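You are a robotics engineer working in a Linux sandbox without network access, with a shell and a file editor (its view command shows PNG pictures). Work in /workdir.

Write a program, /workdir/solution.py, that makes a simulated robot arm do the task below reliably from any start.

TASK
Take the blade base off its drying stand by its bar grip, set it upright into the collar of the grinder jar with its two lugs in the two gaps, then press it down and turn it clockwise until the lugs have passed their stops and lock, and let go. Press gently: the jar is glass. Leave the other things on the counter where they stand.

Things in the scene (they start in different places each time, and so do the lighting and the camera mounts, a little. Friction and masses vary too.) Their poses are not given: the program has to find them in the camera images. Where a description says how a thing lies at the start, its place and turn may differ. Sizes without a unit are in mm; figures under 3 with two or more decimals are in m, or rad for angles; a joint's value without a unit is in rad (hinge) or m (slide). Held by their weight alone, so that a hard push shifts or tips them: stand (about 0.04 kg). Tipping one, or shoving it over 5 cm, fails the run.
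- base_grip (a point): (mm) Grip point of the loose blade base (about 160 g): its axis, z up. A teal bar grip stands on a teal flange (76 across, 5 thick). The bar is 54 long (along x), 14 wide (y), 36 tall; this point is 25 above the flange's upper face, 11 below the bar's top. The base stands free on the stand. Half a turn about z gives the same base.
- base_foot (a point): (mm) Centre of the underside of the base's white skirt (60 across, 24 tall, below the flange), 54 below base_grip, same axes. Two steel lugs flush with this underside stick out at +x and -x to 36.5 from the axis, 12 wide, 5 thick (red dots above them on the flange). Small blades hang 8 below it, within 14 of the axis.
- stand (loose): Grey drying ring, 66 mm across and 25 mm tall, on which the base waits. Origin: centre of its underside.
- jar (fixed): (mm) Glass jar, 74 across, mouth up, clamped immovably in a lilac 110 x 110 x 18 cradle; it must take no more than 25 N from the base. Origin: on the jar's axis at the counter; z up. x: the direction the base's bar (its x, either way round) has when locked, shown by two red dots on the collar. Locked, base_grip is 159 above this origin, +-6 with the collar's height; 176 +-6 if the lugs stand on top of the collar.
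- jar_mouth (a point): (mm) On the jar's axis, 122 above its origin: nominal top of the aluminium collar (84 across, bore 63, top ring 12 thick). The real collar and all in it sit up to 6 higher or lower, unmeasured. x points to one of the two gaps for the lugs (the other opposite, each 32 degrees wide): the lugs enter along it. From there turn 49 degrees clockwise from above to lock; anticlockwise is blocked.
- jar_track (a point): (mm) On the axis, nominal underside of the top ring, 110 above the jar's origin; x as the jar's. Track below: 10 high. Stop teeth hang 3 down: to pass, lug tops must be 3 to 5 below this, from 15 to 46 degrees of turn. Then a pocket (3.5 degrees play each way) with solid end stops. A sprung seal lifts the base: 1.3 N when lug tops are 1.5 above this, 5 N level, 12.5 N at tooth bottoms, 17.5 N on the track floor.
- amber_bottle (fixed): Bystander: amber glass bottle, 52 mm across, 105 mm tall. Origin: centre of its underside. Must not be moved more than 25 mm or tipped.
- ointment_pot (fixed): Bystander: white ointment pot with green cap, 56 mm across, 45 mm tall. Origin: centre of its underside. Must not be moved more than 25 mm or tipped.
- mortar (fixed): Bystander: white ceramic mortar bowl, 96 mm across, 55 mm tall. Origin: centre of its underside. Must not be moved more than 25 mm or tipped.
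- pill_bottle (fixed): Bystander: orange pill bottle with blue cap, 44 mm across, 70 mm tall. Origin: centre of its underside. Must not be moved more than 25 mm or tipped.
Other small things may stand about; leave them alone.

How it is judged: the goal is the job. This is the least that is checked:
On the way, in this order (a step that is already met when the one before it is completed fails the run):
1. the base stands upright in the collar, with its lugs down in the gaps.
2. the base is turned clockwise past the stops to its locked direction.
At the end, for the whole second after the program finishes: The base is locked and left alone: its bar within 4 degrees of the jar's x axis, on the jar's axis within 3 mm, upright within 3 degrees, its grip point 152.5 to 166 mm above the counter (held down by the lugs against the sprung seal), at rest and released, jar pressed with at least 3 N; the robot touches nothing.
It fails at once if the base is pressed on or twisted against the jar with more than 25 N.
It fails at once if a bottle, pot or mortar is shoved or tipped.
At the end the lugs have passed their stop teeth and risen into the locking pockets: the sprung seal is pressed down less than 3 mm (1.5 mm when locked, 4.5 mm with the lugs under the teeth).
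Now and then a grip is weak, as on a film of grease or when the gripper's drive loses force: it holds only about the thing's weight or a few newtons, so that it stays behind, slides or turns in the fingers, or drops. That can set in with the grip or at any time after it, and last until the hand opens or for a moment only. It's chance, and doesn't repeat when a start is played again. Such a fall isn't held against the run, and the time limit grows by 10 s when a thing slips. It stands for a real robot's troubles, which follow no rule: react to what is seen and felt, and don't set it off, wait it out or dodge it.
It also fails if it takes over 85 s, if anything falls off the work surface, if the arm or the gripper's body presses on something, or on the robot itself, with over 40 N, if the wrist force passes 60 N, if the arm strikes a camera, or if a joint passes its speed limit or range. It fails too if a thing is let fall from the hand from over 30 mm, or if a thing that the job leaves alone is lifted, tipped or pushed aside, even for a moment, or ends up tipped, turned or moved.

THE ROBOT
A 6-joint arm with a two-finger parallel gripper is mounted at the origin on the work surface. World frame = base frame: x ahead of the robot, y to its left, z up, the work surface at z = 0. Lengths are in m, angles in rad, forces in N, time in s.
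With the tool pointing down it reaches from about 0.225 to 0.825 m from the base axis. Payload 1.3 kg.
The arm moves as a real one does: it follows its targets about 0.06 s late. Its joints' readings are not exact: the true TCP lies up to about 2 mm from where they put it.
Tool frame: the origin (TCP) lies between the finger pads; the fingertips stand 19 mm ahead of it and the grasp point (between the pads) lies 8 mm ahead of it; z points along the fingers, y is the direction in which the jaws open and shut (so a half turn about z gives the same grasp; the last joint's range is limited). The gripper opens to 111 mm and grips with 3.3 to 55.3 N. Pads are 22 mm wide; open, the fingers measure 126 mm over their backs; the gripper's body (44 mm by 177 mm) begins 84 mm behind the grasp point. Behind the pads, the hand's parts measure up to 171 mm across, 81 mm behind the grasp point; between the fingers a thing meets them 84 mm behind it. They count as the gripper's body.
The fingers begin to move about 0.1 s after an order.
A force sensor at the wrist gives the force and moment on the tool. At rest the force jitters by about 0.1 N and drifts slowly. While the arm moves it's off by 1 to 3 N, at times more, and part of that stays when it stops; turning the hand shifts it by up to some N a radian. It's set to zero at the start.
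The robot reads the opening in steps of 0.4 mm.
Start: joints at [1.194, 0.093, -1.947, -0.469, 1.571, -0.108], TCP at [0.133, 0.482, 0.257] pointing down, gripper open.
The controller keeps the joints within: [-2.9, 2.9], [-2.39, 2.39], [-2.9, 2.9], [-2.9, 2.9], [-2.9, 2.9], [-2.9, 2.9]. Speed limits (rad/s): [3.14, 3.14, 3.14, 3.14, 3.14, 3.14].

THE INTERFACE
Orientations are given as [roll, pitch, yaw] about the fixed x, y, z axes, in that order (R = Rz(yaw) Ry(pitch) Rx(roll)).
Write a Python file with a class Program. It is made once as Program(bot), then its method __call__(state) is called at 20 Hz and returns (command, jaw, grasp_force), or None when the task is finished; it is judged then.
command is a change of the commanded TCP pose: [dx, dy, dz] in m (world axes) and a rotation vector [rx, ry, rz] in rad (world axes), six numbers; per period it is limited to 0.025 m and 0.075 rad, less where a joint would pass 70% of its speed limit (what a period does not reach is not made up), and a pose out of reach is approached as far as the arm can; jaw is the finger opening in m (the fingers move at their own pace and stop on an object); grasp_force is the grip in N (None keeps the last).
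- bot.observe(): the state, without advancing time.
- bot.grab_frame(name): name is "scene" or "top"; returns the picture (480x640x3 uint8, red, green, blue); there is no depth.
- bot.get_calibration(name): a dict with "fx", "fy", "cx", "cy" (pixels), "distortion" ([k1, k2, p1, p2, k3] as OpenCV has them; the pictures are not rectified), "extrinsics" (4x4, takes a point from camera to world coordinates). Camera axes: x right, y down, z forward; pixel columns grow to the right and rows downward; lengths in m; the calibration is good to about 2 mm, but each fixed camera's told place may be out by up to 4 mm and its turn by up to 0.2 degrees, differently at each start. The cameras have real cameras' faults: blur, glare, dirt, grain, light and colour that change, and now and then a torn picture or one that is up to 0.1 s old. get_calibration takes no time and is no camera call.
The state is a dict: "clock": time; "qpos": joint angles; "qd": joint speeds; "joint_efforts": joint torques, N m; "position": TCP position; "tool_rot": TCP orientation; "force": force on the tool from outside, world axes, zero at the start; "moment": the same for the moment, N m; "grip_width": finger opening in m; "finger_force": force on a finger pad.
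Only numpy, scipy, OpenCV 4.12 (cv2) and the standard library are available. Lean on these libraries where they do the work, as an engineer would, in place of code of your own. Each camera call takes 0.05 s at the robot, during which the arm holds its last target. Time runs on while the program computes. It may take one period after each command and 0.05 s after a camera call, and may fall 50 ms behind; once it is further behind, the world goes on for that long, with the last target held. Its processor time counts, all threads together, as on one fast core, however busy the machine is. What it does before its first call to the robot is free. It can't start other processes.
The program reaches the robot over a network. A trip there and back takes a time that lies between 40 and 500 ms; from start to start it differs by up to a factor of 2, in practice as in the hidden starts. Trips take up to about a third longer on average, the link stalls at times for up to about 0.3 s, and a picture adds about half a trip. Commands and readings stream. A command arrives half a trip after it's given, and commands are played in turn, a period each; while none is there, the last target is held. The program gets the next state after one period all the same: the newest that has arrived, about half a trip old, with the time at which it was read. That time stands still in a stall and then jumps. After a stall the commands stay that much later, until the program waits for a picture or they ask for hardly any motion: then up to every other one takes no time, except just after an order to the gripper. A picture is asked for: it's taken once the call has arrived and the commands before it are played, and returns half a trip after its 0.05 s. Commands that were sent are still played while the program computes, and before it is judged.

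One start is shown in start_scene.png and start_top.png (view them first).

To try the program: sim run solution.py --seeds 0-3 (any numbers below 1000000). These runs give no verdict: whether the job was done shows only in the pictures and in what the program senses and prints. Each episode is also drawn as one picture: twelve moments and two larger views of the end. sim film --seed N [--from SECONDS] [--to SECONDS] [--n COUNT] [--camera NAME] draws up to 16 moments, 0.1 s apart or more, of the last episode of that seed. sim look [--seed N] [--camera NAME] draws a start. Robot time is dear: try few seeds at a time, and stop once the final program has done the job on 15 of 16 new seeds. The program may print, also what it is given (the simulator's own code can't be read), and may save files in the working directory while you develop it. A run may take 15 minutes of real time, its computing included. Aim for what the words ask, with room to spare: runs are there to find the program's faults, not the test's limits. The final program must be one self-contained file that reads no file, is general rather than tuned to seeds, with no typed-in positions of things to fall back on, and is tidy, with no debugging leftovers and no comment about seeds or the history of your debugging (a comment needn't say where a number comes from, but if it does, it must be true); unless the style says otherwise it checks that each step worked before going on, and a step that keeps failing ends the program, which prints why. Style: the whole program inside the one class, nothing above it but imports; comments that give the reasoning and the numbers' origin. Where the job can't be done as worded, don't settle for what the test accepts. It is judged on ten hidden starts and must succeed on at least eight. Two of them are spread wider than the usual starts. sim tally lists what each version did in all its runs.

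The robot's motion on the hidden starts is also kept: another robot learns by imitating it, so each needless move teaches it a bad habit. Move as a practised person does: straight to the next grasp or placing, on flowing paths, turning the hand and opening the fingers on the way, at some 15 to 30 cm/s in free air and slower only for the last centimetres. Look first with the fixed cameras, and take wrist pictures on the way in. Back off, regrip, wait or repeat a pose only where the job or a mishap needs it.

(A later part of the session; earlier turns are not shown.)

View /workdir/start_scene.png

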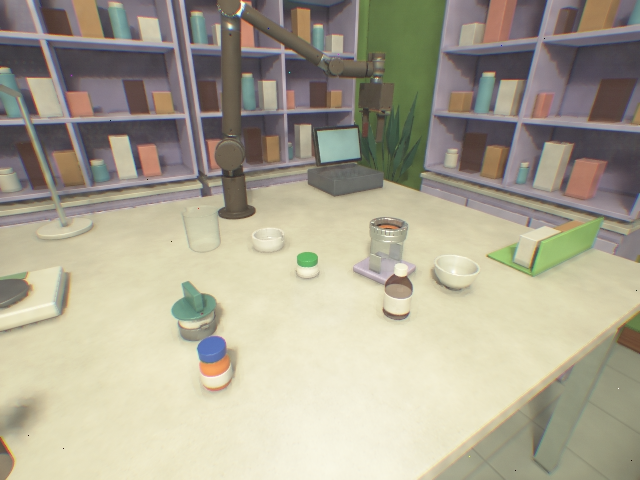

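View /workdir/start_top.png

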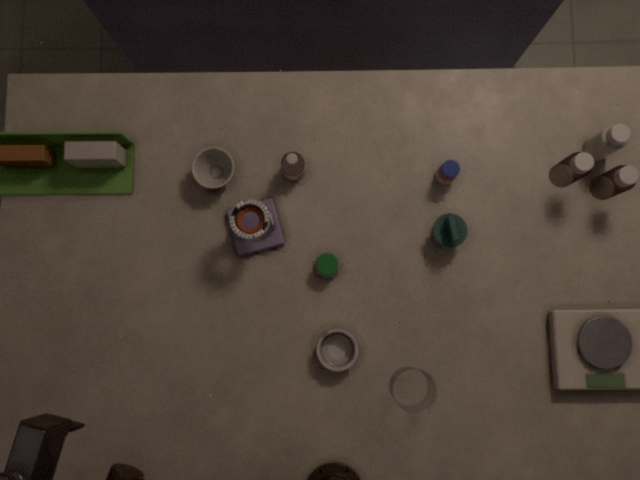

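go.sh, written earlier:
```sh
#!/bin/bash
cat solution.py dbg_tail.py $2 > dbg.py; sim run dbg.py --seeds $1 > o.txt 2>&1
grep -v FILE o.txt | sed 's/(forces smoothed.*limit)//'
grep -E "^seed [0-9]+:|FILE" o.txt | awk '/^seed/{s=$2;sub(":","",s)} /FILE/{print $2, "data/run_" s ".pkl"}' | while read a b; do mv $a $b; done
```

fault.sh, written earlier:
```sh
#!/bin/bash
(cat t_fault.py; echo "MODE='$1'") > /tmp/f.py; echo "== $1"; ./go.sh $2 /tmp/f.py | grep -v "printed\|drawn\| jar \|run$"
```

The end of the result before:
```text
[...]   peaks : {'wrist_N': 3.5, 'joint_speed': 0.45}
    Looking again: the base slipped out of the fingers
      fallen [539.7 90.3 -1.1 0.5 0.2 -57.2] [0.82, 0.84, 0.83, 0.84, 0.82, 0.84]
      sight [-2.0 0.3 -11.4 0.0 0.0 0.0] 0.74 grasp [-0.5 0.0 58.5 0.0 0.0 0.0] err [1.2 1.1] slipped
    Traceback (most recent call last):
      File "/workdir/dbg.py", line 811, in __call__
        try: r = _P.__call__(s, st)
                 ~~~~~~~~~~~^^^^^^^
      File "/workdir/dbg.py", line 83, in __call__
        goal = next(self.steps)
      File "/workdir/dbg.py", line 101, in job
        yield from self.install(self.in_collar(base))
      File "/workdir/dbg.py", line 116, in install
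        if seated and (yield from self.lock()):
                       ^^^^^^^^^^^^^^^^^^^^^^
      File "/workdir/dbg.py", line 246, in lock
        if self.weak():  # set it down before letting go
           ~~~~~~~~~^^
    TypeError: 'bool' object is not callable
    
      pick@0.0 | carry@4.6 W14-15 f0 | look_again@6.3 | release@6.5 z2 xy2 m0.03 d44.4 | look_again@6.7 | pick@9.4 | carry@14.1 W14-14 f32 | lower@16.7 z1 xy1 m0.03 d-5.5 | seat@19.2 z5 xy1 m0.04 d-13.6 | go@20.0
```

```bash
cd /workdir && cat solution.py
```

```bash
cd /workdir && cat t_fault.py dbg_tail.py go.sh fault.sh show.py edlib.py; sim tally
```

```text
import copy
import itertools

import cv2
import numpy as np
from scipy.ndimage import uniform_filter1d
from scipy.spatial.transform import Rotation


class Program:
    """Takes the blade base off its stand and locks it into the jar's bayonet collar.

    Both fixed cameras find the jar and the base by fitting their outlines. The cameras are out by
    some mm and the bore leaves 1.5 mm, so one more picture, of the held base above the collar,
    lines the two up. The base goes in slightly tipped, which guides it like a chamfer, and is
    stood upright. Pressing, turning and the proof that it has locked are done by feel.

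    A pose is (x, y, z, tilt about world x, tilt about world y, yaw). Motions are planned for the
    base's foot, and the hand follows from the grasp. Each step is a generator that yields one
    target pose per period. Units are m, rad, N and s; sizes are the task's unless said otherwise.
    """

    DT = 0.05
    X, Y, Z, TILT_X, TILT_Y, YAW = np.eye(6)
    START = np.array([0.133, 0.482, 0.257, 0, 0, 1.302])  # the robot's stated first TCP target
    STAND = 0.025  # the foot's height on the stand

    # The TCP as seen from the foot. The fingertips (19 mm ahead) end 2 mm above the flange (29 mm),
    # so a grip that gives way under the press slides only that far and then pushes on the flange.
    GRASP = 0.050 * Z
    OPEN = 0.045  # 15 mm to spare on each side of the bar
    CARRY_GRIP = 40.0
    # The turn was measured to need about 0.13 Nm. 20 N on 22 mm pads holds that three times over
    # and keeps the fingers from wrenching the base against a stop when they close.
    TURN_GRIP = 20.0
    FIRM = 10.0  # a finger force below this means that the drive has gone weak

    # Tipped by 8 degrees, the skirt's low edge is 4 mm into the bore before the lugs reach the
    # collar, and the skirt cannot jam (60 cos 8 + 24 sin 8 < 63). The low edge must not land on
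    # the collar, so it is held back by LEAD, which is within the 1.5 mm of play.
    TIP, LEAD = np.radians(8), 0.0013
    SEAT = 0.0155  # the foot meets the seal this far below the collar's top
    SEAL = 2500.0  # N/m, from 5 N level to 12.5 N at 3 mm
    PRESS = 16.0  # between the teeth (12.5 N) and the track's floor (17.5 N), with room for friction
    TURN = np.radians(49)

    # Mixes of red, green and blue that are higher on a part than around it, chosen on sample pictures.
    TEAL = np.float32([-1.0, 0.3, 0.25])
    HUE = np.float32([-4.0, 3.2, 0.8])  # teal again, but blind to shades of grey
    LILAC = np.float32([0.2, -1.0, 0.8])
    ORANGE = np.float32([1.0, 0.0, -1.0])
    BRIGHT = np.float32([0.3, 0.4, 0.3])
    # The scene lens draws red this much larger than green, and blue smaller (measured in pictures).
    FRINGE = {"scene": 0.0039, "top": 0.0}

    class Failed(Exception):
        """The job cannot go on."""

    class Lost(Exception):
        """The base is not where the hand expects it and has to be looked for."""

    def __init__(self, bot):
        self.bot = bot
        self.cal = {cam: copy.deepcopy(bot.get_calibration(cam)) for cam in ("top", "scene")}
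        self.flange = self.cylinder(0.038, 0.024, 0.029)
        self.bar = self.box(0.027, 0.007, 0.029, 0.065)
        self.state, self.fresh = bot.observe(), True
        self.grasp = self.GRASP
        self.target, self.step = self.START - self.GRASP, np.zeros(6)
        self.jaw, self.grip = self.OPEN, self.CARRY_GRIP
        self.holding = self.slipped = False
        self.tare = np.zeros(6)
        self.steps = self.job()

    def __call__(self, state):
        # While the link stalls the readings repeat, and the feedback loops hold still.
        self.fresh = state["clock"] > self.state["clock"]
        self.state = state
        try:
            if self.holding and state["grip_width"] < 0.009:  # the bar is 14 mm wide
                goal = self.steps.throw(self.Lost("the base slipped out of the fingers"))
            else:
                goal = next(self.steps)
        except StopIteration:
            return None
        except self.Failed as reason:
            print("Stopped:", reason)
            return None
        old, new = self.hand(self.target), self.hand(goal)
        turn = Rotation.from_matrix(new[:3, :3] @ old[:3, :3].T).as_rotvec()
        self.target, self.step = goal, goal - self.target
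        return np.r_[new[:3, 3] - old[:3, 3], turn], self.jaw, self.grip

    # ------------------------------------------------------------------ the job

    def job(self):
        base, fallen = self.survey(), False
        for _ in range(4):
            try:
                yield from self.pick(base, fallen)
                yield from self.install(self.in_collar(base))
                yield from self.release()
                yield from self.move([(self.target + 0.06 * self.Z, 0.15)], 0.3)  # clear of the 36 mm bar
                print("The base is locked.")
                return
            except self.Lost as reason:
                print("Looking again:", reason)
                base, fallen = yield from self.look_again(base)
        raise self.Failed("the base was lost four times")

    def install(self, seated):
        for _ in range(3):
            if not seated:
                yield from self.carry()
                seated = yield from self.seat()
            if seated and (yield from self.lock()):
                return
            seated = False
        raise self.Failed("the base does not go into the collar")

    def pick(self, base, fallen):
        """Comes down along the base's axis and grips the bar."""
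        # Either way round serves for the bar and for the gaps. Take the pair with the least turning
        # that keeps the last joint (azimuth less yaw, limit 2.9) in range to the end of the turn.
        halves = np.pi * np.arange(-2, 3)
        pairs = [(bar, gap) for bar in base[5] + halves for gap in self.jar[5] + self.TURN + halves
                 if abs(bar - np.arctan2(base[1], base[0])) < 2.6
                 and abs(gap - self.TURN / 2 - np.arctan2(self.jar[1], self.jar[0])) < 2.2]
        yaw, self.entry = min(pairs, key=lambda p: abs(p[0] - self.target[5]) / 2 + abs(p[1] - p[0]))
        goal = np.r_[base[:5], yaw]
        # A fallen base stands low or leans, so it is gripped higher, to keep the hand clear.
        self.slipped = fallen
        self.set_grasp(self.GRASP + 0.012 * fallen * self.Z)
        if fallen:
            goal = self.roll_limited(goal)
        self.grip = self.TURN_GRIP if self.in_collar(base) else self.CARRY_GRIP
        # 95 mm up, the fingertips pass over the collar, the tallest thing on the way.
        axis = np.r_[self.matrix(goal)[:3, 2], 0, 0, 0]
        above = goal + 0.095 * axis / axis[2]
        yield from self.guarded(self.move([(above, 0.30), (goal + 0.02 * axis, 0.17), (goal, 0.06)]), goal)
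        self.tare = self.tare + self.load() - 1.6 * self.Z  # loads count from the base's hanging weight
        yield from self.close()
        self.picked = None if fallen else (self.matrix(goal)[:2, 0], (self.where() - base)[:2])

    def roll_limited(self, pose):
        """Rolls a grasp about the bar until the hand's body (177 mm long, 138 mm above the foot)
        stays higher than the collar. Closing the fingers rights the base by the rest."""
        T = self.matrix(pose)
        roll = np.arctan2(T[2, 1], T[2, 2])
        room = np.arcsin(np.clip((pose[2] + 0.138 * T[2, 2] - 0.130) / 0.0885, 0, 1))
        excess = roll - np.clip(roll, -room, room)
        if T[2, 2] < np.cos(np.radians(55)) or abs(excess) > np.radians(30):
            raise self.Failed("the base has fallen over and its bar cannot be gripped from above")
        pivot = self.matrix(0.053 * self.Z)  # the middle of what the pads grip
        return self.pose(T @ pivot @ self.matrix(-excess * self.TILT_X) @ np.linalg.inv(pivot), pose[5])

    def close(self):
        """Closes on the bar, and again if the fingers neither reach its width nor press."""
        for _ in range(3):
            self.jaw = 0.0
            for _ in range(30):
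                yield self.target
                if self.state["grip_width"] < 0.009:
                    raise self.Lost("the fingers closed on nothing")
                if self.state["grip_width"] < 0.016 and self.state["finger_force"] > self.FIRM:
                    self.holding = True
                    return
            yield from self.release()
        raise self.Lost("the fingers get no firm hold of the bar")

    def release(self):
        self.jaw, self.holding = self.OPEN, False
        for _ in range(60):
            yield self.target
            if self.state["grip_width"] > 0.025:
                return
        raise self.Failed("the fingers do not open")

    def carry(self):
        """Lifts the base and brings it above the collar, turned to the gaps and tipped."""
        # It tips about the lugs, so these stay level, and towards the scene camera, which then
        # sees more of the flange.
        sideways = np.array([-np.sin(self.entry), np.cos(self.entry), 0, 0, 0, 0])
        self.low = sideways * np.sign(sideways[:2] @ (self.eye("scene") - self.jar[:3])[:2])
        tilt = self.TIP * np.array([-self.low[1], self.low[0]])
        # 38 mm up, even a base that has slid far down the fingers clears the collar.
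        hover = np.r_[self.jar[:3], tilt, self.entry] + 0.038 * self.Z - self.LEAD * self.low
        start = self.target
        # Joint friction holds the shoulder back as the lift begins, which in trials drew the hand
        # 7 mm inwards. Leading with the bend of a 7 N load offsets that.
        first = start + 7 * self.give() + 0.005 * self.Z
        up = np.r_[start[:2], max(self.jar[2] + 0.030, first[2]), start[3:]]
        self.grip = self.CARRY_GRIP
        legs = [(first, 0.08), (up, 0.25), (hover + 0.008 * self.Z, 0.28), (hover, 0.05)]
        yield from self.guarded(self.move(legs), start)
        yield from self.wait(0.1)  # a picture may be 0.1 s old

    def seat(self):
        """Lowers the base into the collar and stands it upright. Returns whether it went in."""
        self.line_up()
        self.tare = self.tare + self.load()
        mouth = np.r_[self.jar[:3], -self.TIP * self.low[1], self.TIP * self.low[0], self.entry]
        mouth -= self.LEAD * self.low
        shift = 0.0
        for _ in range(4):
            depth = yield from self.lower(mouth)
            if depth > 0.006:
                upright = np.r_[self.target[:2], mouth[2] - self.SEAT + 0.0015, 0, 0, self.entry]
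                for step in self.increments([(upright + self.LEAD * self.low, 0.008)], 0.2):
                    yield self.target + step + self.comply(1.0)
                return True
            # Only the line of sight, which is about the tipping direction, is left uncertain. Too
            # far forward, the low edge lands, 4 mm up; too far back, the lugs land, 1 mm down.
            # Joint friction makes sliding on the collar jerky, so lift off and shift, by less
            # if the last shift went too far.
            forward = 1 if depth > -0.0018 else -1
            shift = -shift / 2 if shift * forward < 0 else 0.0035 * forward
            lifted = np.r_[self.target[:2], mouth[2] + 0.010, mouth[3:]]
            mouth = mouth + shift * self.low
            yield from self.move([(lifted, 0.05), (mouth + 0.014 * self.Z, 0.03)], 0.2)
            yield from self.wait(0.3)  # until the readings show it free
            if depth < -0.009:  # too high for either: the base has slid since the picture
                break
        return False

    def lower(self, mouth):
        """Goes down until the foot is 6 mm into the collar or lands. Returns the depth reached."""
        # A touch is felt about 0.4 s late and the arm yields 1.5 to 3 N/mm (both measured), so
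        # 12 mm/s keeps a landing on the collar under 15 N.
        legs = [(mouth + 0.018 * self.Z, 0.07), (mouth + 0.007 * self.Z, 0.04), (mouth - 0.016 * self.Z, 0.012)]
        steps = self.increments([leg for leg in legs if leg[0][2] < self.target[2]], 0.3)
        for step in [*steps, *np.zeros((20, 6))]:
            force, depth = self.load()[:3], mouth[2] - self.where()[2]
            # Rubbing the bore's wall is mostly a sideways force, and that is yielded to.
            if depth > 0.006 or force[2] > 2.5 + 0.7 * np.linalg.norm(force[:2]):
                break
            yield self.target + step + self.comply(1.5) * (depth > -0.008)
        return depth

    def lock(self):
        """Presses, turns and checks. Returns False if the base turns out to stand on the collar."""
        # The end stops (52.5 degrees) were felt when the hand had been sent 55, so 2.5 are lost on
        # the way to the lugs. Adding them leaves the lugs in the middle of the pockets.
        stop = self.entry - self.TURN - np.radians(2.5)
        self.grip = self.TURN_GRIP
        if self.weak():  # set it down before letting go
            yield from self.press(5.0)
            yield from self.ease()
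        for _ in range(4):
            if self.weak():
                yield from self.regrip()
            yield from self.press(self.PRESS)
            if self.where()[2] > self.jar[2] - 0.012:  # pressed home, the foot is 21 mm down
                yield from self.ease()
                return False
            turned = yield from self.turn(stop)
            rise = yield from self.ease()
            # The seal lifts the base 4 mm in the pockets, but only 1 mm under the teeth.
            if turned and not self.slipped:
                if rise > 0.0028:
                    return True
                stop = max(stop - np.radians(1.5), self.entry - self.TURN - np.radians(5))
        raise self.Failed("the lugs do not pass their stops")

    def weak(self):
        return self.slipped or self.state["finger_force"] < self.FIRM

    def press(self, force):
        """Presses the seal, slowing as the force builds. It stops 2 N early, since the commands
        still on their way add about that much."""
        give = self.give()
        lowest = self.jar[2] - 0.032 - (self.grasp - self.GRASP)[2]  # 10 mm below the track's floor
        for _ in range(160):
            push = self.load()[2]
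            if push > force - 2:
                return
            if self.where()[2] < lowest:
                raise self.Lost("the seal does not push back")
            more = np.clip(0.85 * (force - push), 2.5, 11.0) * self.DT * self.fresh
            touching = push > 2 or self.target[2] < self.jar[2] - self.SEAT - 0.001
            per_newton = self.Z / self.SEAL + (give if touching else give[2] * self.Z)
            yield self.target - more * per_newton + self.comply(1.0)
        raise self.Failed("the pressing force does not build up")

    def turn(self, stop):
        """Turns clockwise to `stop`, level and at an even force. Returns whether the base came along."""
        give, torque = self.give(), self.load()[5]
        # Pushed towards the shoulder by the bore's far wall, the arm bears down harder (by up to
< truncated lines 289-533 >
...[5]) / 3
        self.scene_bias = (above - side) * [1, 1, 0, 0, 0, 0]
        return above

    def find_fallen(self, top, scene):
        """The base at any place and lean, from both cameras at once; None if nothing fits."""
        eye, free = self.eye("top"), np.eye(6)
        leans = [(0.0, 0.0)] + [(lean * np.cos(a), lean * np.sin(a))
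                                for lean in (0.35, 0.75) for a in np.arange(8) * np.pi / 4]
        flange = self.flange_edges(top) + self.flange_edges(scene)
        # On the jar, the shadow under the flange passes for teal unless the hue is fitted too.
        whole = self.base_edges(top) + self.base_edges(scene) + [
            (view, self.HUE, [self.flange, self.bar], []) for view in (top, scene)]
        starts = []
        heights = (0.032, 0.054, self.jar[2] + 0.02)  # of the flange on the counter, the stand, the jar
        for xy, z, lean in itertools.product(self.flange_spots(top, 0.04), heights, leans):
            pose = np.r_[0, 0, 0, lean, 0]
            centre = eye + (np.r_[xy, 0.04] - eye) * (eye[2] - z) / (eye[2] - 0.04)
            pose[:3] = centre - 0.030 * self.matrix(pose)[:3, 2]
            starts.append(self.fit(pose, flange, free[:5], (5, 3, 2)))
        fits = []
        for pose, _ in sorted(starts, key=lambda f: -f[1] * self.strength(f[0], flange))[:8]:
            pose = max((pose + yaw * self.YAW for yaw in np.radians(np.arange(-90, 90, 10))),
                       key=lambda p: self.strength(p, whole))
            fits.append(self.fit(pose, whole, free, (3, 2, 1.5, 1.5)))
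        pose, quality = max(fits, key=lambda f: f[1] * self.strength(f[0], whole), default=(None, 0.0))
        return pose if quality > 0.46 and pose[2] > -0.005 else None  # false fits scored up to 0.44

    def line_up(self):
        """Measures how the base lies in the hand and corrects the jar's place by it."""
        self.set_grasp(self.GRASP)
        for _ in range(3):
            scene = self.picture("scene")
            nominal = self.where()
            base, quality = self.sight(scene, nominal)
            if quality > 0.35:
                break
        else:
            return  # the first estimate stands, and the base goes in by feel
        # The near finger shows against the bar and tells how far off centre the grip is.
        along = np.r_[self.matrix(base)[:3, 0], 0, 0, 0]
        near = 0.011 * np.sign(self.matrix(base)[:3, 1] @ self.low[:3])
        finger = [(scene, -self.HUE, [self.box(0.0095, 0.004, 0.031, 0.1) + [0, near, 0]],
                   [self.box(0.03, 0.016, 0.064, 0.12)])]
        off_centre = max(np.arange(-0.012, 0.0121, 0.0005), key=lambda d: self.strength(base - d * along, finger))
        held = self.pose(np.linalg.inv(self.matrix(nominal)) @ self.matrix(base), 0.0)
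        # Firm grips read up to 5 mm low, since the flange's colour bleeds onto the skirt.
        sag = max(0.0, -held[2] - 0.003)
        self.slipped = self.slipped or sag > 0.003 or abs(held[4]) > np.radians(3)
        self.set_grasp(self.GRASP - off_centre * self.X + sag * self.Z - held[4] * self.TILT_Y)

        # The cameras' common error, by least squares from three sources, each with its spread:
        # across the view, where the held base appears against where the joints put it; along the
        # bar, how far off centre it was picked up; and the error's expected size.
        across = self.across(nominal)
        sources = [(across[:2], (self.where() - base) @ across, 0.0006), ((1, 0), 0, 0.0025), ((0, 1), 0, 0.0025)]
        if self.picked and not self.slipped:
            bar, hand_offset = self.picked
            sources.append((bar, off_centre + hand_offset @ bar, 0.0015))
        self.picked = None
        error = np.linalg.lstsq([np.divide(row, spread) for row, _, spread in sources],
                                [value / spread for _, value, spread in sources], rcond=None)[0]
        for place in (self.jar, self.eye("top"), self.eye("scene")):
            place[:2] += error

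    def sight(self, scene, pose):
        """Fits the held base, which may have slid down the fingers or swung in them."""
        T = self.matrix(pose)
        across, down, swing = self.across(pose), np.r_[-T[:3, 2], 0, 0, 0], np.r_[0, 0, 0, T[:2, 1], 0]
        # The fingers hide the bar's middle, and its top tends to glare, so both are left out. The
        # skirt's lower edge looks much like the flange's; fitting it too, and the teal's pure hue
        # besides, keeps one from being taken for the other.
        covers = [self.box(0.011, 0.016, 0.031, 0.12), self.box(0.03, 0.008, 0.062, 0.07)]
        teal = [self.flange, self.bar]
        edges = [(scene, self.TEAL, teal, covers), (scene, self.HUE, teal, covers),
                 (scene, [self.BRIGHT, -self.BRIGHT], [self.cylinder(0.030, 0, 0.024)], teal)]
        start = max((pose + sag * down + d * across
                     for sag in np.arange(-0.001, 0.031, 0.003) for d in (-0.005, 0, 0.005)),
                    key=lambda p: self.strength(p, edges))
        swung = self.fit(start, edges, [across, down, swing], (3, 3, 2, 1.5))
        if abs((swung[0] - pose) @ swing) > np.radians(5):  # firm grips read up to 3 degrees
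            return swung
        return self.fit(start, edges, [across, down], (3, 2, 1.5))

    def flange_edges(self, view):
        """The flange's rim, leaving out what the bar may hide at any turn."""
        covers = [self.cylinder(0.028, 0.039, 0.065)] if view[0] == "scene" else []
        return [(view, self.TEAL, [self.flange], covers)]

    def base_edges(self, view):
        """From the side the teal silhouette; from above the flange and the bar's bright top."""
        if view[0] == "scene":
            return [(view, self.TEAL, [self.flange, self.bar], [])]
        return [(view, self.TEAL, [self.flange], [self.bar]),
                (view, self.BRIGHT, [self.box(0.027, 0.007, 0.065, 0.065)], [])]

    def flange_spots(self, top, z):
        """The likeliest places for the flange: dark, greenish discs of its size. Warm light washes
        teal out, so colour alone cannot tell it from the pot's green cap; the outline decides later."""
        red, green, _ = self.log_colours(top)
        greenish = np.clip(green - red, 0, 0.2)
        score = np.clip(top[1] @ self.TEAL, -0.45, -0.1) + greenish
        spots = self.spots(score, z, [(0, 0.029, 0.3), (0.029, 0.036, 0.7), (0.040, 0.047, -1)])
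        places = np.array([np.r_[xy, z] for xy, _ in spots[:12]])
        inside = self.sample(cv2.blur(greenish, (21, 21)), self.project("top", places)[None])[0]
        return places[inside > 0.04][:3, :2]

    def spots(self, score, z, rings):
        """Places within reach, at height z, where a top-view score matches (inner, outer, weight)
        rings, each with its match, best first."""
        x, y = np.meshgrid(np.arange(0.2, 0.8, 0.003), np.arange(-0.48, 0.48, 0.003))
        plan = self.sample(score, self.project("top", np.dstack([x, y, np.full_like(x, z)])))
        r = np.hypot(*np.mgrid[-18:19, -18:19]) * 0.003
        masks = [((inner <= r) & (r < outer), weight) for inner, outer, weight in rings]
        match = cv2.filter2D(plan, -1, np.float32(sum(weight * mask / mask.sum() for mask, weight in masks)))
        peaks = match == cv2.dilate(match, np.ones((25, 25)))
        return sorted(zip(np.c_[x[peaks], y[peaks]], match[peaks]), key=lambda spot: -spot[1])

    # ------------------------------------------------------------------ fitting outlines
    # `edges` is a list of (view, colour mix, parts, covers). Parts and covers are the corners of
    # convex bodies in the thing's own frame; covers only hide. A view is (camera, picture).

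    def fit(self, pose, edges, freedom, reaches):
        """Moves a pose along `freedom` until its outlines lie on edges, searching `reaches` pixels
        in turn. Returns the pose and the share of the outline that ends within 0.6 pixels."""
        freedom = np.array(freedom)
        # Each outline also gets a free swelling, since blur moves an edge to its darker side.
        damping = np.diag(np.r_[freedom ** 2 @ [1000, 1000, 1000, 1, 1, 1], np.ones(len(edges))])
        for reach in reaches:
            rows, gaps, clarity = [], [], []
            for group, ((cam, image), colour, parts, covers) in enumerate(edges):
                points, pixels, normals = self.outline(cam, pose, parts, covers)
                if len(points) < 4:
                    return pose, 0.0
                offsets, edge = self.edge_profile(image, colour, pixels, normals, reach)
                peak, each = np.clip(edge.argmax(1), 1, len(offsets) - 2), np.arange(len(points))
                a, b, c = edge[each, peak - 1], edge[each, peak], edge[each, peak + 1]
                gaps.append(offsets[peak] + 0.25 * np.clip((c - a) / np.maximum(2 * b - a - c, 1e-6), -1, 1))
                clarity.append(np.clip(b / max(np.median(b), 1e-3), 0, 1.2) ** 2 * (b >= np.maximum(a, c)))
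                moved = np.array([self.project(cam, self.place(pose + 1e-4 * f, points)) for f in freedom])
                slopes = ((moved - pixels) * normals).sum(2).T / 1e-4
                rows.append(np.c_[slopes, np.eye(len(edges))[[group] * len(points)]])
            A, gap, clear = np.vstack(rows), np.concatenate(gaps), np.concatenate(clarity)
            weight = clear
            for _ in range(5):  # Cauchy weights discount shadows and things in front
                change = np.linalg.solve(A.T @ (A * weight[:, None]) + damping, A.T @ (weight * gap))
                weight = clear / (1 + ((gap - A @ change) / (0.25 * reach)) ** 2)
            pose = pose + change[:len(freedom)] @ freedom
        return pose, np.mean((np.abs(gap - A @ change) < 0.6) & (clear > 0.1))

    def strength(self, pose, edges):
        """The contrast along a pose's outlines; the root favours many edges over a few strong ones."""
        total = 0.0
        for (cam, image), colour, parts, covers in edges:
            _, pixels, normals = self.outline(cam, pose, parts, covers)
            if len(pixels):
                total += np.sqrt(self.edge_profile(image, colour, pixels, normals, 0.5)[1].max(1).clip(0)).mean()
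        return total

    def edge_profile(self, image, colour, pixels, normals, reach):
        """The colour's fall from inside to outside, every half pixel along each normal. Of several
        colours the largest fall counts."""
        offsets = np.arange(-reach - 0.5, reach + 0.6, 0.5)
        strip = self.sample(image, pixels[:, None] + offsets[:, None] * normals[:, None])
        return offsets[1:-1], ((strip[:, :-2] - strip[:, 2:]) @ np.atleast_2d(colour).T).max(2)

    def outline(self, cam, pose, parts, covers):
        """Points a pixel apart on the parts' visible silhouette, their pixels and outward normals."""
        hulls = []
        for body in [*parts, *covers]:
            pixels = self.project(cam, self.place(pose, body))
            order = cv2.convexHull(np.float32(pixels), returnPoints=False)[:, 0]
            sides = np.roll(pixels[order], -1, 0) - pixels[order]
            lengths = np.linalg.norm(sides, axis=1)
            hulls.append((body[order], pixels[order], sides[:, ::-1] * [1, -1] / lengths[:, None], lengths))
        found = []
        for k, (corners, _, normals, lengths) in enumerate(hulls[:len(parts)]):
            run = np.r_[0, np.cumsum(lengths)]
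            s = np.arange(0.5, run[-1], 1.0)
            i = np.searchsorted(run, s) - 1
            points = corners[i] + (np.roll(corners, -1, 0) - corners)[i] * ((s - run[i]) / lengths[i])[:, None]
            pixels, visible = self.project(cam, self.place(pose, points)), np.ones(len(s), bool)
            for _, other, outward, _ in hulls[:k] + hulls[k + 1:]:
                visible &= (pixels @ outward.T - (other * outward).sum(1)).max(1) > 1.5
            found.append((points[visible], pixels[visible], normals[i][visible]))
        return [np.vstack(column) for column in zip(*found)]

    # ------------------------------------------------------------------ cameras and geometry

    def picture(self, cam):
        """A view without colour fringes, scaled so that the counter is white in any light."""
        image, c = np.float32(self.bot.grab_frame(cam)), self.cal[cam]
        self.state = self.bot.observe()
        for channel, s in ((0, self.FRINGE[cam]), (2, -self.FRINGE[cam])):
            warp = np.float32([[1 - s, 0, s * c["cx"]], [0, 1 - s, s * c["cy"]]])
            image[..., channel] = cv2.warpAffine(image[..., channel], warp, image.shape[1::-1])
        x, y = np.meshgrid(np.linspace(0.3, 0.7, 20), np.linspace(-0.35, 0.35, 30))
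        counter = np.median(self.sample(image, self.project(cam, np.dstack([x, y, 0 * x]))), axis=(0, 1))
        return cam, cv2.GaussianBlur(image / np.float32(np.maximum(counter, 1)), (0, 0), 0.6)

    def eye(self, cam):
        return self.cal[cam]["extrinsics"][:3, 3]

    def across(self, pose):
        """The level direction at right angles to the scene camera's line of sight."""
        dx, dy = pose[:2] - self.eye("scene")[:2]
        return np.array([dy, -dx, 0, 0, 0, 0]) / np.hypot(dx, dy)

    def project(self, cam, points):
        """OpenCV's radial lens model, for whole grids; cv2.projectPoints would add Jacobians."""
        c = self.cal[cam]
        local = (points - self.eye(cam)) @ c["extrinsics"][:3, :3]
        ray = local[..., :2] / local[..., 2:]
        r2 = (ray * ray).sum(-1, keepdims=True)
        k1, k2, _, _, k3 = c["distortion"]
        return ray * (1 + r2 * (k1 + r2 * (k2 + r2 * k3))) * [c["fx"], c["fy"]] + [c["cx"], c["cy"]]

    def place(self, pose, points):
        T = self.matrix(pose)
        return points @ T[:3, :3].T + T[:3, 3]

    @staticmethod
    def log_colours(view):
        """Differences of these are colour ratios, which shadows change little."""
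        return cv2.split(np.log(cv2.GaussianBlur(view[1], (0, 0), 1.0) + 0.04))

    @staticmethod
    def sample(image, pixels):
        return cv2.remap(image, np.float32(pixels), None, cv2.INTER_LINEAR, borderMode=cv2.BORDER_REPLICATE)

    @staticmethod
    def matrix(pose):
        T = np.eye(4)
        T[:3, :3], T[:3, 3] = Rotation.from_euler("zyx", pose[:2:-1]).as_matrix(), pose[:3]
        return T

    @staticmethod
    def pose(T, near_yaw):
        yaw, tilt_y, tilt_x = Rotation.from_matrix(T[:3, :3]).as_euler("zyx")
        return np.r_[T[:3, 3], tilt_x, tilt_y, yaw + 2 * np.pi * np.round((near_yaw - yaw) / (2 * np.pi))]

    @staticmethod
    def cylinder(radius, z0, z1, n=48):
        a = np.arange(n) * 2 * np.pi / n
        return np.vstack([np.c_[radius * np.cos(a), radius * np.sin(a), np.full(n, z)] for z in {z0, z1}])

    @staticmethod
    def box(half_x, half_y, z0, z1):
        return np.array([[x, y, z] for x in (-half_x, half_x) for y in (-half_y, half_y) for z in {z0, z1}])
```

```text

def _tamper(s, r, st):
    c, jaw, g = r
    d = s.__dict__; n = d.setdefault('cnt', {}); n[s.tag] = k = n.get(s.tag, 0) + 1
    if jaw > 0: d['weak'] = False
    if MODE == 'behind' and s.tag == 'carry' and 1 <= k < 12 and not n.get('look_again'): jaw = 0.0155
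    if MODE == 'slide' and s.tag == 'carry' and k == 20: jaw = 0.0146
    if MODE == 'drop' and s.tag == 'carry' and 24 <= k < 29: jaw = 0.0155
    if MODE == 'droplow' and s.tag == 'lower' and 8 <= k < 24: jaw = 0.0155
    if MODE == 'weakturn' and s.tag == 'turn' and k == 8: d['weak'] = True
    if MODE == 'weakcarry' and s.tag == 'carry' and k == 8: d['weak'] = True
    if MODE == 'pry' and s.tag == 'turn' and 8 <= k < 25 and not n.get('regrip'): jaw = 0.020
    if d.get('weak'): g = 3.3
    return c, jaw, g
Program.tamper = _tamper
_lu = Program.line_up
def _line(s):
    _lu(s)
    if MODE.startswith('off') and not s.__dict__.get('did'):
        s.did = 1; a, b = map(float, MODE.split('_')[1:]); s.jar[:2] += 1e-3 * (a * s.low[:2] + b * np.array([-s.low[1], s.low[0]]))
Program.line_up = _line


import pickle, inspect
_P = Program
def _f(x):
    if np.shape(x) == (6,): return '[' + ' '.join('%.1f' % v for v in np.r_[x[:3] * 1e3, np.degrees(x[3:])]) + ']'
    return x
class _Bot:
    def __init__(s, bot, o): s.b, s.o = bot, o
    def __getattr__(s, k): return getattr(s.b, k)
    def grab_frame(s, c):
        r = s.b.grab_frame(c); s.o.pics.append((s.o.tag, c, r, s.b.observe())); return r
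class Program(_P):
    def __init__(s, bot):
        s.log, s.pics, s.tag, s.qs = [], [], 'go', []
        _P.__init__(s, _Bot(bot, s))
        s.fn = 'data/r%d.pkl' % np.random.default_rng().integers(1e9); print('FILE', s.fn)
    def fit(s, *a):
        r = _P.fit(s, *a); s.qs.append(round(float(r[1]), 2)); return r
    def survey(s):
        b = _P.survey(s); print('  jar', _f(s.jar), 'base', _f(b), 'q', s.qs[1:3], s.qs[-2:], 'n', len(s.pics), 'bias', (s.scene_bias[:2]*1e3).round(1)); return b
    def sight(s, sc, pose):
        r = _P.sight(s, sc, pose); print('  sight', _f(r[0] - pose), '%.2f' % r[1], end=' '); return r
    def line_up(s):
        j = s.jar.copy(); _P.line_up(s); print('grasp', _f(s.grasp), 'err', ((s.jar - j)[:2]*1e3).round(1), 'slipped' * int(s.slipped))
    def find_fallen(s, *a):
        r = _P.find_fallen(s, *a); print('  fallen', None if r is None else _f(r), s.qs[-6:]); return r
    def hook(s, st): pass
    def __call__(s, st):
        try: r = _P.__call__(s, st)
        except Exception:
            import traceback; print(traceback.format_exc()); r = None
        s.log.append((s.tag, s.target.copy(), st, s.where(), s.load(), s.jaw))
        if r is not None and hasattr(s, 'tamper'): r = s.tamper(r, st)
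        if r is None:
            pickle.dump(({c: s.bot.get_calibration(c) for c in s.cal}, s.log, s.pics), open(s.fn, 'wb'))
            seg = []
            for e in s.log:
                if not seg or seg[-1][0] != e[0]: seg.append((e[0], []))
                seg[-1][1].append(e)
            out = []
            for t, es in seg:
                L = np.array([e[4] for e in es]); w = [e[2]['grip_width'] * 1e3 for e in es]; ff = [e[2]['finger_force'] for e in es]
                o = '%s@%.1f' % (t, es[0][2]['clock'])
                if t in ('seat', 'lower', 'press', 'turn', 'ease', 'regrip','release'):
                    o += ' z%.0f xy%.0f m%.2f d%.1f' % (L[:, 2].max(), np.hypot(L[:, 0], L[:, 1]).max(), abs(L[:, 5]).max(), (es[-1][3][2] - s.jar[2]) * 1e3)
                if t in ('carry', 'seat', 'press', 'turn') and (np.ptp(w) > .5 or min(ff) < 19 or t == 'carry' and min(ff) < 38): o += ' W%.0f-%.0f f%.0f' % (min(w), max(w), min(ff))
                out.append(o)
            print('  ' + ' | '.join(out))
        return r
def _wrap(n):
    f = getattr(_P, n)
    def g(s, *a):
        old, s.tag = s.tag, n
        try: return (yield from f(s, *a))
        finally: s.tag = old
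    setattr(Program, n, g)
for _n in 'pick carry seat lower press turn ease regrip look_again release'.split(): _wrap(_n)
#!/bin/bash
cat solution.py dbg_tail.py $2 > dbg.py; sim run dbg.py --seeds $1 > o.txt 2>&1
grep -v FILE o.txt | sed 's/(forces smoothed.*limit)//'
grep -E "^seed [0-9]+:|FILE" o.txt | awk '/^seed/{s=$2;sub(":","",s)} /FILE/{print $2, "data/run_" s ".pkl"}' | while read a b; do mv $a $b; done
#!/bin/bash
(cat t_fault.py; echo "MODE='$1'") > /tmp/f.py; echo "== $1"; ./go.sh $2 /tmp/f.py | grep -v "printed\|drawn\| jar \|run$"
import pickle,sys,numpy as np
np.set_printoptions(precision=1,suppress=True,linewidth=220,floatmode='fixed')
cal,log,pics=pickle.load(open('data/run_%s.pkl'%sys.argv[1],'rb'))[:3];n=int(sys.argv[2]);t0,t1=map(float,sys.argv[3:5])
f=lambda x:' '.join('%.1f'%v for v in np.r_[x[:3]*1e3,np.degrees(x[3:])])
for i,(t,c,s,w,l,j) in enumerate(log):
    if i%n or not t0<=s['clock']<=t1:continue
    print(t[:5],'%.2f'%s['clock'],f(c),'|',f(w),'| F',l[:3],(l[3:]*1e3).astype(int),'%.1f %.0f'%(s['grip_width']*1e3,s['finger_force']))
s=open('solution.py').read()
def sub(a,b,new):
    global s
    i=s.index(a);j=s.index(b,i);s=s[:i]+new+s[j:]
def rep(a,b):
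    global s
    assert a in s,a
    s=s.replace(a,b)
def save(): open('solution.py','w').write(s)
versions 1-16: 54 runs
version 17, dbg.py: 1 runs, on seeds 40; peak wrist force 13 N, highest fall 0 mm, largest shift of a thing to be left alone 0 mm
version 18, dbg.py: 1 runs, on seeds 41; peak wrist force 22 N, highest fall 0 mm, largest shift of a thing to be left alone 0 mm
version 19, dbg.py: 1 runs, on seeds 42; peak wrist force 14 N, highest fall 0 mm, largest shift of a thing to be left alone 0 mm
version 20, dbg.py: 1 runs, on seeds 43; peak wrist force 13 N, highest fall 0 mm, largest shift of a thing to be left alone 0 mm
version 21, dbg.py: 1 runs, on seeds 44; peak wrist force 39 N, highest fall 0 mm, largest shift of a thing to be left alone 0 mm
version 22, dbg.py: 3 runs, on seeds 45-47; peak wrist force 16 N, highest fall 0 mm, largest shift of a thing to be left alone 0 mm
version 23, dbg.py: 1 runs, on seeds 40; peak wrist force 7 N, highest fall 0 mm, largest shift of a thing to be left alone 0 mm
version 24, dbg.py: 1 runs, on seeds 41; peak wrist force 6 N, highest fall 0 mm, largest shift of a thing to be left alone 0 mm
version 25, dbg.py: 1 runs, on seeds 45; peak wrist force 8 N, highest fall 0 mm, largest shift of a thing to be left alone 0 mm
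version 26, dbg.py: 1 runs, on seeds 44; peak wrist force 4 N, highest fall 0 mm, largest shift of a thing to be left alone 0 mm
version 27, dbg.py: 1 runs, on seeds 48; peak wrist force 8 N, highest fall 0 mm, largest shift of a thing to be left alone 0 mm
version 28, dbg.py: 1 runs, on seeds 23; peak wrist force 4 N, highest fall 100 mm, largest shift of a thing to be left alone 0 mm
The program as it stands hasn't run.
```

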